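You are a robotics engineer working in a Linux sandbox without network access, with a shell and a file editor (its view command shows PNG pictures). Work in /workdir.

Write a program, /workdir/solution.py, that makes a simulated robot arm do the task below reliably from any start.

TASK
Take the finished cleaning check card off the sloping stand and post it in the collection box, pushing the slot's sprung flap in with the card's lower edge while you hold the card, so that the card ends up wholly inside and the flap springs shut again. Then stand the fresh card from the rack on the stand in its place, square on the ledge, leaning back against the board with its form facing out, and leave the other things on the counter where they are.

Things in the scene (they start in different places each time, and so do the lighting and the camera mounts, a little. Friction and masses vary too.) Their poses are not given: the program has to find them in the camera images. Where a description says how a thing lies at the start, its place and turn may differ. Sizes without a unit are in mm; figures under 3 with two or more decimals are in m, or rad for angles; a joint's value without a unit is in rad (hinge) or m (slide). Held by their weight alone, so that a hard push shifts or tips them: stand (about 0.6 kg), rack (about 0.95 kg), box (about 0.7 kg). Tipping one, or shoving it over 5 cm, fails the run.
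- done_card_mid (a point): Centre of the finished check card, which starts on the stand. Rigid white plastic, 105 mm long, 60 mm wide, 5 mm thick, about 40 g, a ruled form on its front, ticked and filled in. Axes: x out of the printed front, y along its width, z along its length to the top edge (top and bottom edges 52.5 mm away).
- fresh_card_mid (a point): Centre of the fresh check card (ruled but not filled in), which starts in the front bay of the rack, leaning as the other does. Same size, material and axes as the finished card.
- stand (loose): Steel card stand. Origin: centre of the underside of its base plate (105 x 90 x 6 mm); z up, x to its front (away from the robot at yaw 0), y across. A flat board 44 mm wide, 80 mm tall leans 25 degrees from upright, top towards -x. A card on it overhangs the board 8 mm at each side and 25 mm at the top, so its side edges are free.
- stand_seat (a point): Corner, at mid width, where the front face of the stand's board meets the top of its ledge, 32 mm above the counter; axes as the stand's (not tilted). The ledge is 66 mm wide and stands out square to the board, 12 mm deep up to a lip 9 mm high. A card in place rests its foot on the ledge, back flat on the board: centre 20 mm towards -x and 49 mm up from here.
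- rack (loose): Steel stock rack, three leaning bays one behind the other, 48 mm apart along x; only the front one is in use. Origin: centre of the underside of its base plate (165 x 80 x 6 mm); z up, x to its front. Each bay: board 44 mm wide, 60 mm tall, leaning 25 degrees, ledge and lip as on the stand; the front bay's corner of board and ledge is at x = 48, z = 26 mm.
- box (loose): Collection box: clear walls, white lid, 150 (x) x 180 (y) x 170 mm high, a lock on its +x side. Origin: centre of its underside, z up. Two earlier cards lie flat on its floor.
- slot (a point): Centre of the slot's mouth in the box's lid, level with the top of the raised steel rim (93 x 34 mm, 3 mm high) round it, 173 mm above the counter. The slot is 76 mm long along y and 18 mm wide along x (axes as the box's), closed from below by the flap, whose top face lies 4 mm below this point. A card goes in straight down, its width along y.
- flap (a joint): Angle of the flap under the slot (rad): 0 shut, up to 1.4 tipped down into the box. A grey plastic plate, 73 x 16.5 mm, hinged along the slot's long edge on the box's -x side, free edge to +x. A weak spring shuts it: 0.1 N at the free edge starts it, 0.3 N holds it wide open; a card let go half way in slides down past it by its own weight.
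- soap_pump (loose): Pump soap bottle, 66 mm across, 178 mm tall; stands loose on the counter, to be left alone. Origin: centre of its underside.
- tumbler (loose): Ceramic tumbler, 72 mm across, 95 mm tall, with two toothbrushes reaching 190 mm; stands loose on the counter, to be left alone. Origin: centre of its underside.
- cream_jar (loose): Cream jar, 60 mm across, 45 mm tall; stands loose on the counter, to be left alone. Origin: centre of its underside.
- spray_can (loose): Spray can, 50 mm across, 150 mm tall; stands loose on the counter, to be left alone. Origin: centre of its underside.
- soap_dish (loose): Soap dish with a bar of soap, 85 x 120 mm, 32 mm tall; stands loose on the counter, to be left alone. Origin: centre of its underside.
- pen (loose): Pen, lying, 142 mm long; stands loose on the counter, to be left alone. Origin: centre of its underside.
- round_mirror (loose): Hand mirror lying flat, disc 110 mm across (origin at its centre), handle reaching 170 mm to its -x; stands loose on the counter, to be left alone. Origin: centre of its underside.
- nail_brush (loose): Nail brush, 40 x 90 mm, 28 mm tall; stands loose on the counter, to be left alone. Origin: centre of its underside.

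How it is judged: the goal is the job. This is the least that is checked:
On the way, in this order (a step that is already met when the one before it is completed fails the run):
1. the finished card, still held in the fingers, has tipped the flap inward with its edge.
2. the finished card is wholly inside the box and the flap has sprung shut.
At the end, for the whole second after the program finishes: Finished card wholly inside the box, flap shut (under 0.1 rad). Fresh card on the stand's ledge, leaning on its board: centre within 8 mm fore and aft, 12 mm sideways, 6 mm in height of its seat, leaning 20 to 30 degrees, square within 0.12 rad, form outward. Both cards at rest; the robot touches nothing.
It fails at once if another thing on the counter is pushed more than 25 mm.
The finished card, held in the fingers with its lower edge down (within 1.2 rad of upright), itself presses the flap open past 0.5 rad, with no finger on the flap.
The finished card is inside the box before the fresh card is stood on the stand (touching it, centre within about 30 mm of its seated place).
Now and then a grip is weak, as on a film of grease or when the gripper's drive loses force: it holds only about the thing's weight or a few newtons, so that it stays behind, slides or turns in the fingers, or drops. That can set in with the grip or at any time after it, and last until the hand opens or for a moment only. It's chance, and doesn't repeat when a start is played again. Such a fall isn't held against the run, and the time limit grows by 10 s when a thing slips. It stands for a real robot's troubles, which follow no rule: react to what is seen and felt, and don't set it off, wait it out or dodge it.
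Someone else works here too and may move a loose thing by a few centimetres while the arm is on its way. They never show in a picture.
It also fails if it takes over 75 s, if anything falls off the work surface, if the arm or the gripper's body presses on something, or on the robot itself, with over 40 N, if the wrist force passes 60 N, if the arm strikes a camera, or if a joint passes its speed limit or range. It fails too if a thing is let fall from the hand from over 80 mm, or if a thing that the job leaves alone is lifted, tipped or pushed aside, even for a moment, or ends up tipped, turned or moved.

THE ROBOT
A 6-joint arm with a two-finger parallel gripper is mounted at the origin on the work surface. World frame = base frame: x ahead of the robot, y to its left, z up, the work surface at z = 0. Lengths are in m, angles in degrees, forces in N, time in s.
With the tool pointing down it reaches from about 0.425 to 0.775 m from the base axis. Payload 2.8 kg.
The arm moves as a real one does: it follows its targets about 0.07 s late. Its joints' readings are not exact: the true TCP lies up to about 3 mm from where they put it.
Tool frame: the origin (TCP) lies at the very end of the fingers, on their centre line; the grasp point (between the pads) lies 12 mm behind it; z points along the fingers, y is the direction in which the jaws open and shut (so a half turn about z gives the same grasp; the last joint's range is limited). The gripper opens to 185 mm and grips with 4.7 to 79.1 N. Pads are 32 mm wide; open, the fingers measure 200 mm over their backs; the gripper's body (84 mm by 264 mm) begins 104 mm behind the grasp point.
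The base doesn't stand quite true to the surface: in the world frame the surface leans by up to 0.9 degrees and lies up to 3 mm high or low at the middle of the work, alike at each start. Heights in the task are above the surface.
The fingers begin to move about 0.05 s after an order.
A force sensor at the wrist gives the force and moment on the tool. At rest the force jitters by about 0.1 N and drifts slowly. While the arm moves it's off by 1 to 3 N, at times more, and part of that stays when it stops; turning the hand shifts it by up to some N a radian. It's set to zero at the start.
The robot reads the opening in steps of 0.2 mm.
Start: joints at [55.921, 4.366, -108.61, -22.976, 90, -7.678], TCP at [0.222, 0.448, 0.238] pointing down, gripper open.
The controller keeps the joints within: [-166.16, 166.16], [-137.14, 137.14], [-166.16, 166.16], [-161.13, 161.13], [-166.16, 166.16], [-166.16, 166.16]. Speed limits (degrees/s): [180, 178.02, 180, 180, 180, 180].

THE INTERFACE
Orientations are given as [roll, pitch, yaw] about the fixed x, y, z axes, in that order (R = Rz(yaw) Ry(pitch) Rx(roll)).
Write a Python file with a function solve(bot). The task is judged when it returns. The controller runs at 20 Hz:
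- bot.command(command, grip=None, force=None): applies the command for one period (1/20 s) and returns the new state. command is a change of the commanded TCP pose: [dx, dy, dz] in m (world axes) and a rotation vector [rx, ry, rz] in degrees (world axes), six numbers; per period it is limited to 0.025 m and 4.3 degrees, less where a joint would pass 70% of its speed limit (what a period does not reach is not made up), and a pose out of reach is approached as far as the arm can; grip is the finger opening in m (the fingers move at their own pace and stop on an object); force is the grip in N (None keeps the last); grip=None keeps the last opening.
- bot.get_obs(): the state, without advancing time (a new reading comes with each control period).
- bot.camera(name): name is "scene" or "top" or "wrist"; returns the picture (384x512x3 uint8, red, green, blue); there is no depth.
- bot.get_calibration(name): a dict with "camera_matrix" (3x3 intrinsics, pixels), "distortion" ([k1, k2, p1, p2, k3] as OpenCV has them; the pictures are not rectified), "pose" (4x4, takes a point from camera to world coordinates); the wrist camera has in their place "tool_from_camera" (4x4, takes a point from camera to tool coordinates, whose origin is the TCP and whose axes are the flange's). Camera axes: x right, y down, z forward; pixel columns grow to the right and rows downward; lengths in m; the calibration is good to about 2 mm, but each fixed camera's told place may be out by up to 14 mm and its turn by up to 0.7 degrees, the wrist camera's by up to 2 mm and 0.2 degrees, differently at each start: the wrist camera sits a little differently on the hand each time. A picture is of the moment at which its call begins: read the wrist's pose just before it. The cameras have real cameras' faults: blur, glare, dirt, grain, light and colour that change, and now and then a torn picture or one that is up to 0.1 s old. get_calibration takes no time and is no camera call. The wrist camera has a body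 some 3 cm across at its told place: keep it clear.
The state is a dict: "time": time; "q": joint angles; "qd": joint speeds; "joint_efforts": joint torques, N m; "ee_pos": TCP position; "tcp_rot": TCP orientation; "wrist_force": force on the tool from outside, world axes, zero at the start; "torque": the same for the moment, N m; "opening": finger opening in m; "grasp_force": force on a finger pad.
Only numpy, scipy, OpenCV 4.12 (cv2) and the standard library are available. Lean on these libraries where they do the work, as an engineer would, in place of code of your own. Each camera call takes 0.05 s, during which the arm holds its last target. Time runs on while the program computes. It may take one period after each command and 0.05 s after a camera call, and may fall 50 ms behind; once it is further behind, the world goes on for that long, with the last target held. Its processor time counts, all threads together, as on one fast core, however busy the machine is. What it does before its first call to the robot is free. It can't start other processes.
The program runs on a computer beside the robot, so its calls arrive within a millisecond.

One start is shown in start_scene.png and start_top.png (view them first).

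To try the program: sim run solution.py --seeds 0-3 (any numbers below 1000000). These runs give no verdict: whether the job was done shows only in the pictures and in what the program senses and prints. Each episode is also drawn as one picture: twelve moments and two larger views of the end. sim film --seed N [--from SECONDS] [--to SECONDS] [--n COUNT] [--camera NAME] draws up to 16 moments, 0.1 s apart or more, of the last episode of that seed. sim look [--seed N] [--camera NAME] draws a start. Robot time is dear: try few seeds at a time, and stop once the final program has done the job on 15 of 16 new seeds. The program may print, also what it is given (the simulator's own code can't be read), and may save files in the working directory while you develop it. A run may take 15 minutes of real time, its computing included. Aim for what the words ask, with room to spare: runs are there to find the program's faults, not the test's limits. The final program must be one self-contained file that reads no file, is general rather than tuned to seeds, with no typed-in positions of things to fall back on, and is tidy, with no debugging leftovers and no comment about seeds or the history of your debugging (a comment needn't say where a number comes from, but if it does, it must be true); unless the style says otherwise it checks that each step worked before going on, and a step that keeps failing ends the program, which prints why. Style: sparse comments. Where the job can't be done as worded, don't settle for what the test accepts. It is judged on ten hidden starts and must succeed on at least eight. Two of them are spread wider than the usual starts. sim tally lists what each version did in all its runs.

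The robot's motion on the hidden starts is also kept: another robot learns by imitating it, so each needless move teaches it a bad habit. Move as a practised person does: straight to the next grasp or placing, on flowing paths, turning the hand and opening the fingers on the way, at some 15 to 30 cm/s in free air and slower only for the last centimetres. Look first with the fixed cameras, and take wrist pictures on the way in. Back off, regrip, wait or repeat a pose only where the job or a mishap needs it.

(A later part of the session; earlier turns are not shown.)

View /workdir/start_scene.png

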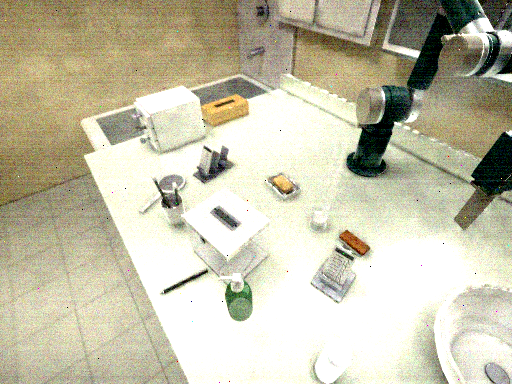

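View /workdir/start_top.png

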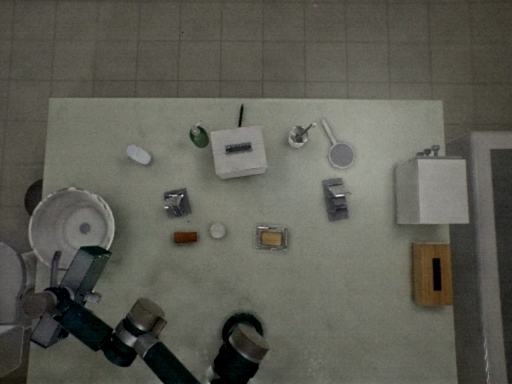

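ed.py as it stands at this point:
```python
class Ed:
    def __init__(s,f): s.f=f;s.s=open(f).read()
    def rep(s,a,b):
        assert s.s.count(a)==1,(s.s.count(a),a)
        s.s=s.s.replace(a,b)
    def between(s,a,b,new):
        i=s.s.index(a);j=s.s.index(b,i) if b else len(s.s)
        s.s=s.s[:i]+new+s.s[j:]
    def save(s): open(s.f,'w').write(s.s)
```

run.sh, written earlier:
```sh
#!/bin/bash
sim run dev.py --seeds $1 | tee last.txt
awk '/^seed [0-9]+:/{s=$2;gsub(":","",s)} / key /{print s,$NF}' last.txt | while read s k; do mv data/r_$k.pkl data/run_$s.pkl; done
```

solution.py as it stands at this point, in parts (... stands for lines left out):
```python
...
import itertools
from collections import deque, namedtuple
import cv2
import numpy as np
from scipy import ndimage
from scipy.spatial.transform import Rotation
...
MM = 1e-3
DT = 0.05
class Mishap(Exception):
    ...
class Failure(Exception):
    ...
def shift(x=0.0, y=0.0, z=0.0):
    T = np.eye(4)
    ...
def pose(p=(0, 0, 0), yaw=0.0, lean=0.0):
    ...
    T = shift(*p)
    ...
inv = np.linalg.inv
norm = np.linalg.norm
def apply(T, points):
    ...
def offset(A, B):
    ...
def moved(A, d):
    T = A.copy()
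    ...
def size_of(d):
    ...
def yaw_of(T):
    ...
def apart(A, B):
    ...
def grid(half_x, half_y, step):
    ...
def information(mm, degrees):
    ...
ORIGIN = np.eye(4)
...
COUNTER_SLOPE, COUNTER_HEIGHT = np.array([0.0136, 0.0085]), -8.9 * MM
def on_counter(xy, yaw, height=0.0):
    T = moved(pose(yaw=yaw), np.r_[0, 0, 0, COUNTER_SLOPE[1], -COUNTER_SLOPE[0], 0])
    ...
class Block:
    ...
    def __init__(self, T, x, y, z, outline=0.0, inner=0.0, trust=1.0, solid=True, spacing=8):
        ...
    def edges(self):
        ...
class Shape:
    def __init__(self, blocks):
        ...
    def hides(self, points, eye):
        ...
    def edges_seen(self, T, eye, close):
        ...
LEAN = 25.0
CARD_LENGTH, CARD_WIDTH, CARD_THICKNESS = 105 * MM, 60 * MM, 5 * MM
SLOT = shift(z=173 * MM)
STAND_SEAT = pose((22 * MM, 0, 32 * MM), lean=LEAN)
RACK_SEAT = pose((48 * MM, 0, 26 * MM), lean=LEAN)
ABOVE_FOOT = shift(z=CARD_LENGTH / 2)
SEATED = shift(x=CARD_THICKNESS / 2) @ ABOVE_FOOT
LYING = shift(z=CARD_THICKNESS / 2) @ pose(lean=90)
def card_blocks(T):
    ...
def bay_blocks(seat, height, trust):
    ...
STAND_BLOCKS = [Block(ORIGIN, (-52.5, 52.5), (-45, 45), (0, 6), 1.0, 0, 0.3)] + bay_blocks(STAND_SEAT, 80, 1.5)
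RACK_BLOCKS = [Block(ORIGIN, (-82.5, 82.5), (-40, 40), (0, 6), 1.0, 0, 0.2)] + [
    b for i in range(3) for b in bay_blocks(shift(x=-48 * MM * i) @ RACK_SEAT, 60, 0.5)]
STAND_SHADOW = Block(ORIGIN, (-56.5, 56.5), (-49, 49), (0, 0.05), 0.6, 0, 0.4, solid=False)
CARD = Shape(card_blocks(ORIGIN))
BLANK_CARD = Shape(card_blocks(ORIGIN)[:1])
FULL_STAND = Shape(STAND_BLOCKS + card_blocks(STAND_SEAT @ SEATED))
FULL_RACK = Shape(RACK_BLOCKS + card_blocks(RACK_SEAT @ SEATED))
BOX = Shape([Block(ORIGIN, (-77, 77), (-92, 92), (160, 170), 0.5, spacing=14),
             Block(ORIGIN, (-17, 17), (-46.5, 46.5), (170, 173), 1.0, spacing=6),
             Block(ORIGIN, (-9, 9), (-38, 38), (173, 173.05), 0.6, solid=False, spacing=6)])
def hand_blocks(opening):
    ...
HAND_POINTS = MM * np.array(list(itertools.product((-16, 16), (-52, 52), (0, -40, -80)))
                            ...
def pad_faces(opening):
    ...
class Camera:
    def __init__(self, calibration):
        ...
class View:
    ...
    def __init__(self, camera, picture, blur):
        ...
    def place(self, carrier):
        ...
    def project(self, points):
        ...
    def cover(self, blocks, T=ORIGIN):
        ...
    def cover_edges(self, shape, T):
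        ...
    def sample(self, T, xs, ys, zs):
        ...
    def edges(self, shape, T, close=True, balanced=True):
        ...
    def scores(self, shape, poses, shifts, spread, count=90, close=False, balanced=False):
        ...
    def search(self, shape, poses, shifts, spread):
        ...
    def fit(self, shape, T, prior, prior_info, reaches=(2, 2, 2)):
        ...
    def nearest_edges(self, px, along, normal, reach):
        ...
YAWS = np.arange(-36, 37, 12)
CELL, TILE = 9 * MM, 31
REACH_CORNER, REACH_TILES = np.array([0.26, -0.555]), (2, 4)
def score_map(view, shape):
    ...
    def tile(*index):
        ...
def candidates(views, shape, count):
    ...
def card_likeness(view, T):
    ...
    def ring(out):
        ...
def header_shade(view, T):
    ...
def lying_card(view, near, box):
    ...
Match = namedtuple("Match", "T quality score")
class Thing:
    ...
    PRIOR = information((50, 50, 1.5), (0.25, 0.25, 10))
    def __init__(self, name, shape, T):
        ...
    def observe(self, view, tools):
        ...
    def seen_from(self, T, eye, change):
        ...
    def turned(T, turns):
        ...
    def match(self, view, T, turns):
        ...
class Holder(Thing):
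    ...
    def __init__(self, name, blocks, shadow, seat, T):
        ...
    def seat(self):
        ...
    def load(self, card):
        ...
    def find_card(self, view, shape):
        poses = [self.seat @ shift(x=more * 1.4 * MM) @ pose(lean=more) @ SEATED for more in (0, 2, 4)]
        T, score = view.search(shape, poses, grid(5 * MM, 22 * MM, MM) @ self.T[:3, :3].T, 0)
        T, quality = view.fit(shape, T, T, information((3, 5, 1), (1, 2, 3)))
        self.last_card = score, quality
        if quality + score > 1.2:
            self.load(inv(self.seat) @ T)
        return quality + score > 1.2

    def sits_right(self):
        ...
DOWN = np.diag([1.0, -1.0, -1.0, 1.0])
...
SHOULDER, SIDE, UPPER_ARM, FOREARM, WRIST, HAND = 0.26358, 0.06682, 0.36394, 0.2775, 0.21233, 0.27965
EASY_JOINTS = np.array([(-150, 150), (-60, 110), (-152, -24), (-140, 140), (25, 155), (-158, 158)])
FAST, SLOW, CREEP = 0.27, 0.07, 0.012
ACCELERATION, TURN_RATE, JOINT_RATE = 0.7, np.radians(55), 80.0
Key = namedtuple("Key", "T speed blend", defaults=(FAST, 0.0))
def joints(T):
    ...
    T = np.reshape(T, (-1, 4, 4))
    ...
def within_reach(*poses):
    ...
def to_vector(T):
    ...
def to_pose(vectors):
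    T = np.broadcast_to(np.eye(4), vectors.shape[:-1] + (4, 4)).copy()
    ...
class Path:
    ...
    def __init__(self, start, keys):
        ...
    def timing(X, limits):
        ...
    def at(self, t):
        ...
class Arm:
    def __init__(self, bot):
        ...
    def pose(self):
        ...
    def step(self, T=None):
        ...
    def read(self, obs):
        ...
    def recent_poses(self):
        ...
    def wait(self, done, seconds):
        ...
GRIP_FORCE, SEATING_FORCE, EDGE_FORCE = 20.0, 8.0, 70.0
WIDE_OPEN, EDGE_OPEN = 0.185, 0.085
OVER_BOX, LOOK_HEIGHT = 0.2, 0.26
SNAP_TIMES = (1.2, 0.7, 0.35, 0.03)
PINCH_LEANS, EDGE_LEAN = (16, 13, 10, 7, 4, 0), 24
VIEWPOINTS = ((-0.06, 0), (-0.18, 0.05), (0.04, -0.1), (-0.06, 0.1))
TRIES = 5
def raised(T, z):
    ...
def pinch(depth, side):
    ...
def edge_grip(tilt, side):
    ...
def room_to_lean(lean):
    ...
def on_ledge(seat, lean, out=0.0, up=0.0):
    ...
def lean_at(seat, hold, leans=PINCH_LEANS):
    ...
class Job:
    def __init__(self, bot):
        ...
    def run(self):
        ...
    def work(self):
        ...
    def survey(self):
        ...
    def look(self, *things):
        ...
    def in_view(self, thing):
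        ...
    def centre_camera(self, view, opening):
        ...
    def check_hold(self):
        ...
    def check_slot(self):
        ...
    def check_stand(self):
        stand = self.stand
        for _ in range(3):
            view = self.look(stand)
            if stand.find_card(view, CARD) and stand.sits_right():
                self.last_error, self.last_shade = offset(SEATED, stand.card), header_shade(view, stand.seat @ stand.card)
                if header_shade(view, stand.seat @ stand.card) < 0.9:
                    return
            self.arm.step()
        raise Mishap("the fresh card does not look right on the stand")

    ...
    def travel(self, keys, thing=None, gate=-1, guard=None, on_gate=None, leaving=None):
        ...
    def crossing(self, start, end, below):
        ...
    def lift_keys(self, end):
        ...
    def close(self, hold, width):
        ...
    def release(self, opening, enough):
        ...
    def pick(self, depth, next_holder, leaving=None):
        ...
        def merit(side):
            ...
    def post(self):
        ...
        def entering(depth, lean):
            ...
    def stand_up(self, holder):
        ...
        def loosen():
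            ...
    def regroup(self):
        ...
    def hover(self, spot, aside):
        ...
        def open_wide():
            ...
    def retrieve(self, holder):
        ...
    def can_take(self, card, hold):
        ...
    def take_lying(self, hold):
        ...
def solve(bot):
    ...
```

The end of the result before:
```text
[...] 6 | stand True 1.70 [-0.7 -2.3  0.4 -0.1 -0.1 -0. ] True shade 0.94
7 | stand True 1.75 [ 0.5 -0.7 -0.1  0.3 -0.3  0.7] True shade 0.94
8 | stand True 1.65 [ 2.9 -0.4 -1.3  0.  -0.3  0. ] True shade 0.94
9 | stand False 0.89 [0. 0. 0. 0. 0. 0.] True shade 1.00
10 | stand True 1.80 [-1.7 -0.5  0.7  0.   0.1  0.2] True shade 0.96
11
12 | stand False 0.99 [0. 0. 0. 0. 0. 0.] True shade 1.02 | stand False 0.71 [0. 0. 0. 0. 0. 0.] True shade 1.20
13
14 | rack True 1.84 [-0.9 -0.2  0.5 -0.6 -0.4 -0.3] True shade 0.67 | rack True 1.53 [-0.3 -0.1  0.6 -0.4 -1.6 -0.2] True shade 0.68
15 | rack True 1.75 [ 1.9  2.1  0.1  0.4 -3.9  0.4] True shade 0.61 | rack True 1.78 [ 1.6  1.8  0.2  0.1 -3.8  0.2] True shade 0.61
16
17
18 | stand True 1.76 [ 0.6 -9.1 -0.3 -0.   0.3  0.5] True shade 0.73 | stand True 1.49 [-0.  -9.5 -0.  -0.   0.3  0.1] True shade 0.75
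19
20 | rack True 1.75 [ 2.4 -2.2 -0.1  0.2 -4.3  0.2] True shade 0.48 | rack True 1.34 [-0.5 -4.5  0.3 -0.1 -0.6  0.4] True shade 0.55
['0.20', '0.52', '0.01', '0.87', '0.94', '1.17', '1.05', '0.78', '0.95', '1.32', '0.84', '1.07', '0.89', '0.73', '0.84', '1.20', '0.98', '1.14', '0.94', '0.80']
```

```bash
cd /workdir && cat > e4.py <<'E'
from ed import Ed
e=Ed('solution.py')
e.between("        stand = self.stand\n        for _ in range(3):","    # Moving",'''        for _ in range(3):
            if self.stand.find_card(self.look(self.stand), CARD) and self.stand.sits_right():
                self.last_error = offset(SEATED, self.stand.card)
                return
            self.arm.step()
        raise Mishap("the fresh card does not sit right on the stand")

''')
e.rep('''        if quality + score > 1.2:
            self.load(inv(self.seat) @ T)
        return quality + score > 1.2
''','''        found = quality + score > 1.3
        if found:
            self.load(inv(self.seat) @ T)
        return found
''')
e.save()
E
python3 e4.py; echo '{"v":2}' > cfg.json; ./run.sh 22-24
```

```text
seed 22: ran (17.07 s, 0.52 s of it while the program computed)
  peaks (forces smoothed over 0.04 s; joint_speed as a share of its limit): {'wrist_N': 4.6, 'joint_speed': 0.39}
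  printed:
     0.57 survey  [222.  447.5 237.7] open 184.6 F 0.0 q3 -109
        box[494.  -30.   -2.5] [ 0.4 -0.8  4. ] stand[535.4 373.7   1.5] [ 0.4 -0.8  8. ] rack[ 509.  -245.    -4.1] [  0.6  -0.7 -12. ]
     1.27 look stand [540.1 371.8   1.5] [ 0.4 -0.8  8.9] q0.48 -- 48ms
     1.77 look stand [550.2 376.9   1.8] [ 0.3 -0.9 10.5] q0.58 -- 44ms
     2.12 look stand [541.9 372.9   1.6] [ 0.4 -0.9  9. ] q0.66 -- 62ms
     2.47 look stand [539.2 372.7   1.7] [ 0.4 -0.8  8.8] q0.59 ok 55ms
     2.82 travel False [536.7 372.  125.8] open 56.8 F 0.0 q3 -109
     3.27 pick  [537.2 371.8 123.6] open 4.9 F 20.0 q3 -109
     5.57 look box [500.8 -28.4  -2.5] [ 0.4 -0.8  5.2] q0.44 -- 54ms
     5.92 look box [499.5 -30.   -1.8] [ 0.4 -0.8  4.2] q0.81 ok 49ms
     7.22 travel False [497.9 -31.7 175.1] open 4.9 F 20.0 q3 -119
     7.37 post  [497.5 -31.8 174.4] open 16.5 F 0.0 q3 -119
     7.87 look box [499.5 -30.   -1.8] [ 0.4 -0.8  4.2] q0.53 -- 58ms
     8.37 look rack [ 516.  -251.3   -4. ] [  0.7  -0.7 -13.2] q0.54 -- 75ms
     8.72 look rack [ 516.1 -262.4   -4.1] [  0.6  -0.7 -14.4] q0.52 -- 62ms
     9.02 look rack [ 515.5 -257.3   -4.2] [  0.6  -0.6 -13.1] q0.58 -- 74ms
     9.17 look rack [ 515.7 -257.1   -4.4] [  0.6  -0.6 -13.1] q0.69 ok 59ms
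     9.62 travel False [ 538.9 -263.1  106.3] open 56.8 F 0.0 q3 -122
    10.07 pick  [ 540.2 -263.4  106.3] open 4.9 F 20.0 q3 -122
    12.77 look stand [539.7 374.8   1.7] [ 0.4 -0.8  8.5] q0.45 -- 66ms
    13.27 look stand [540.1 375.3   1.7] [ 0.4 -0.8  8.4] q0.49 -- 61ms
    13.62 look stand [540.3 374.1   1.6] [ 0.4 -0.8  9.7] q0.60 -- 63ms
    13.97 look stand [541.  373.5   1.6] [ 0.3 -0.9  9.7] q0.53 ok 55ms
    14.72 travel True [541.  373.3 117.6] open 5.0 F 8.0 q3 -109
    15.67 travel False [526.9 369.6 179.2] open 56.8 F 0.0 q3 -109
    15.67 stand_up  [526.9 369.6 179.2] open 56.8 F 0.0 q3 -109
    15.72 look stand [541.8 373.8   1.5] [ 0.3 -0.9  9.3] q0.70 ok 63ms
    slot 0.2532459 card (0.8157987594604492, 0.7672404069956895) shade None err [ 0.4  0.2 -0.2 -0.1 -0.1 -0.3]
    q range [ -36.3   -1.  -122.3  -79.7   83.9 -111.8] [  55.9   36.8 -101.9  -13.1   97.    -7.7]
    15.72 key 247d68d7
seed 23: ran (18.97 s, 0.28 s of it while the program computed)
  peaks (forces smoothed over 0.04 s; joint_speed as a share of its limit): {'wrist_N': 5.03, 'joint_speed': 0.33}; upsets: ['box was moved 27 mm at 2.5 s']
  printed:
     0.38 survey  [222.  447.5 237.7] open 184.6 F 0.0 q3 -109
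        box[572.3 -82.   -1.7] [  0.6  -0.7 -12. ] stand[ 560.  -292.5   -3.8] [ 0.6 -0.7 -8. ] rack[554.6 328.1   1.5] [ 0.5 -0.7 -4. ]
     3.42 look stand [ 565.  -300.9   -3.8] [ 0.6 -0.7 -9.1] q0.53 -- 53ms
     3.77 look stand [ 566.1 -300.1   -3.8] [ 0.6 -0.7 -8.3] q0.70 -- 64ms
     4.08 look stand [ 566.1 -299.8   -3.6] [ 0.6 -0.7 -8.2] q0.79 ok 49ms
     4.47 travel False [ 561.9 -299.5  118. ] open 56.8 F 0.0 q3 -113
     4.92 pick  [ 563.7 -300.1  118. ] open 4.9 F 20.0 q3 -113
     6.28 look box [552.6 -78.   -1.8] [  0.6  -0.7 -11.5] q0.58 -- 65ms
     6.62 look box [552.3 -79.9  -1.9] [  0.6  -0.7 -11. ] q0.45 -- 44ms
     6.92 look box [550.6 -80.9  -1.9] [  0.6  -0.7 -12.5] q0.66 -- 59ms
     7.08 look box [550.9 -80.8  -2. ] [  0.6  -0.7 -11.8] q0.73 ok 45ms
     8.38 travel False [549.2 -82.4 175. ] open 4.9 F 20.0 q3 -108
     8.53 post  [548.8 -82.5 174.2] open 16.5 F 0.0 q3 -108
     9.03 look box [550.8 -80.4  -2. ] [  0.6  -0.7 -11.8] q0.43 -- 47ms
    10.22 look rack [558.5 338.    1.6] [ 0.5 -0.8 -4.4] q0.64 -- 56ms
    10.57 look rack [557.2 335.6   1.4] [ 0.5 -0.8 -4.3] q0.74 -- 56ms
    10.88 look rack [556.8 328.8   1.7] [ 0.5 -0.8 -4.4] q0.73 -- 80ms
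    11.03 look rack [556.9 328.8   1.5] [ 0.5 -0.8 -4.4] q0.78 ok 82ms
    11.47 travel False [580.9 325.6 112.4] open 56.8 F 0.0 q3 -105
    11.93 pick  [581.3 325.7 111.5] open 4.9 F 20.0 q3 -105
    15.07 look stand [ 565.3 -299.6   -3.7] [ 0.6 -0.7 -8.3] q0.53 -- 59ms
    15.43 look stand [ 565.7 -299.3   -3.7] [ 0.6 -0.7 -7.6] q0.69 -- 60ms
    15.78 look stand [ 566.9 -297.9   -3.8] [ 0.6 -0.7 -8.2] q0.67 ok 62ms
    16.68 travel False [ 567.5 -298.5  109. ] open 5.0 F 4.1 q3 -113
    17.62 travel False [ 554.2 -296.8  168.7] open 56.8 F 0.0 q3 -113
    17.62 stand_up  [ 554.2 -296.8  168.7] open 56.8 F 0.0 q3 -113
    17.68 look stand [ 566.8 -297.    -3.7] [ 0.6 -0.7 -8.2] q0.67 ok 67ms
    slot 0.5891002 card (0.8648436069488525, 0.7468553613488076) shade None err [-0.1  0.3  0.1  0.1 -0.1 -0. ]
    q range [ -38.9  -18.  -137.3  -72.5   81.6 -119.5] [ 55.9  38.3 -91.5 -12.8  99.   -7.7]
    17.68 key e262641f
seed 24: ran (26.66 s, 0.51 s of it while the program computed)
  peaks (forces smoothed over 0.04 s; joint_speed as a share of its limit): {'wrist_N': 16.76, 'joint_speed': 0.48}; upsets: ['box was moved 35 mm at 7.1 s']
  printed:
     0.56 survey  [222.  447.4 237.7] open 184.6 F 0.0 q3 -109
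        box[559.4  95.1  -0.5] [ 0.5 -0.8 -0. ] stand[ 502.6 -165.4   -3.4] [  0.6  -0.7 -12. ] rack[480.4 393.8   1. ] [ 0.5 -0.7 -4. ]
     3.06 look stand [ 511.1 -173.3   -3.5] [ 0.6 -0.7 -8.4] q0.50 -- 54ms
     3.41 look stand [ 508.9 -179.9   -3.5] [  0.6  -0.7 -11.6] q0.69 -- 59ms
     3.76 look stand [ 508.6 -181.1   -3.5] [  0.6  -0.7 -12.2] q0.68 ok 50ms
     4.16 travel False [ 505.7 -182.6  119.8] open 56.8 F 0.0 q3 -135
     4.61 pick  [ 506.4 -181.5  118.9] open 4.9 F 20.0 q3 -135
     6.16 look box [568.6  83.7  -0.2] [ 0.5 -0.8 -0.3] q0.58 -- 53ms
     6.51 look box [569.1  83.1  -0.3] [ 0.5 -0.8 -0.3] q0.53 -- 46ms
     6.81 look box [570.1  82.3  -0.5] [ 0.5 -0.8 -0.2] q0.82 -- 47ms
     6.96 look box [569.7  80.   -0.2] [ 0.5 -0.8  0.1] q0.75 ok 62ms
     7.36 travel True [568.5  79.1 261.7] open 5.0 F 20.4 q3 -93
     7.36 post MISHAP the card stuck in the slot
    Mishap: the card stuck in the slot
     7.91 travel False [567.7  79.5 300.4] open 4.9 F 20.0 q3 -86
     9.41 look stand [ 508.5 -182.    -3.5] [  0.6  -0.7 -11.4] q0.53 -- 47ms
     9.76 look stand [ 508.2 -183.2   -3.6] [  0.6  -0.7 -12. ] q0.58 -- 47ms
    10.06 look stand [ 508.2 -183.6   -3.6] [  0.6  -0.7 -12.1] q0.60 ok 48ms
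    10.86 travel True [ 506.4 -184.   118.1] open 5.0 F 8.0 q3 -135
    11.81 travel False [ 490.7 -178.4  178. ] open 56.8 F 0.0 q3 -134
    11.81 stand_up  [ 490.7 -178.4  178. ] open 56.8 F 0.0 q3 -134
    11.91 look stand [ 510.1 -184.3   -3.8] [  0.6  -0.6 -12.1] q0.73 ok 70ms
    12.01 look stand [ 510.3 -184.4   -3.8] [  0.6  -0.6 -12.3] q0.78 ok 69ms
    12.31 look stand [ 510.5 -184.3   -3.9] [  0.6  -0.7 -12.3] q0.82 ok 63ms
    12.71 travel False [ 508.1 -185.3  118.8] open 56.8 F 0.0 q3 -134
    13.16 pick  [ 508.3 -184.6  117.7] open 4.9 F 20.0 q3 -134
    14.66 look box [539.6  76.5  -0.9] [ 0.5 -0.8 -0.1] q0.53 -- 67ms
    15.01 look box [538.2  71.8  -0.9] [ 0.5 -0.8 -0.3] q0.47 -- 60ms
    15.31 look box [537.8  66.2  -0.8] [ 0.5 -0.8  0. ] q0.63 -- 61ms
    15.46 look box [537.8  64.8  -0.9] [ 0.5 -0.8 -0.2] q0.65 ok 62ms
    16.76 travel False [536.2  63.3 175.9] open 5.0 F 7.6 q3 -111
    16.91 post  [535.9  63.3 175.3] open 16.6 F 0.0 q3 -111
    17.41 look box [536.5  69.4  -1.5] [ 0.5 -0.8 -0.2] q0.64 -- 47ms
    18.31 look rack [486.6 384.5   1. ] [ 0.5 -0.7 -3.5] q0.61 -- 85ms
    18.66 look rack [486.7 388.9   1.2] [ 0.6 -0.8 -3.4] q0.72 -- 57ms
    18.96 look rack [486.  387.9   1. ] [ 0.6 -0.7 -3.4] q0.73 ok 63ms
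    19.46 travel False [511.1 385.3 112.7] open 56.8 F 0.0 q3 -110
    19.91 pick  [511.6 385.3 112.2] open 4.9 F 20.0 q3 -110
    22.86 look stand [ 510.6 -183.3   -3.7] [  0.6  -0.6 -13.1] q0.46 -- 61ms
    23.21 look stand [ 508.8 -183.8   -3.6] [  0.6  -0.7 -11.8] q0.54 -- 63ms
    23.51 look stand [ 510.6 -184.3   -3.6] [  0.6  -0.7 -11.4] q0.60 ok 46ms
    24.31 travel True [ 511.1 -185.3  113.4] open 5.0 F 8.0 q3 -134
    25.26 travel False [ 495.7 -180.1  173.8] open 56.8 F 0.0 q3 -133
    25.26 stand_up  [ 495.7 -180.1  173.8] open 56.8 F 0.0 q3 -133
    25.31 look stand [ 511.2 -184.6   -3.6] [  0.6  -0.7 -11.2] q0.74 ok 61ms
    slot 0.61414933 card (0.7476283311843872, 0.8195342015080046) shade None err [ 1.1 -2.5 -0.5  0.   0.1  0.3]
    q range [ -31.1  -18.3 -140.1  -87.5   80.1 -110.4] [ 55.9  35.7 -83.8  -6.7  96.5  -7.7]
    25.31 key 2ee655ed
seed 22 drawn, picture: /workdir/pics/film_50_22.png
seed 23 drawn, picture: /workdir/pics/film_50_23.png
seed 24 drawn, picture: /workdir/pics/film_50_24.png
3 run
```

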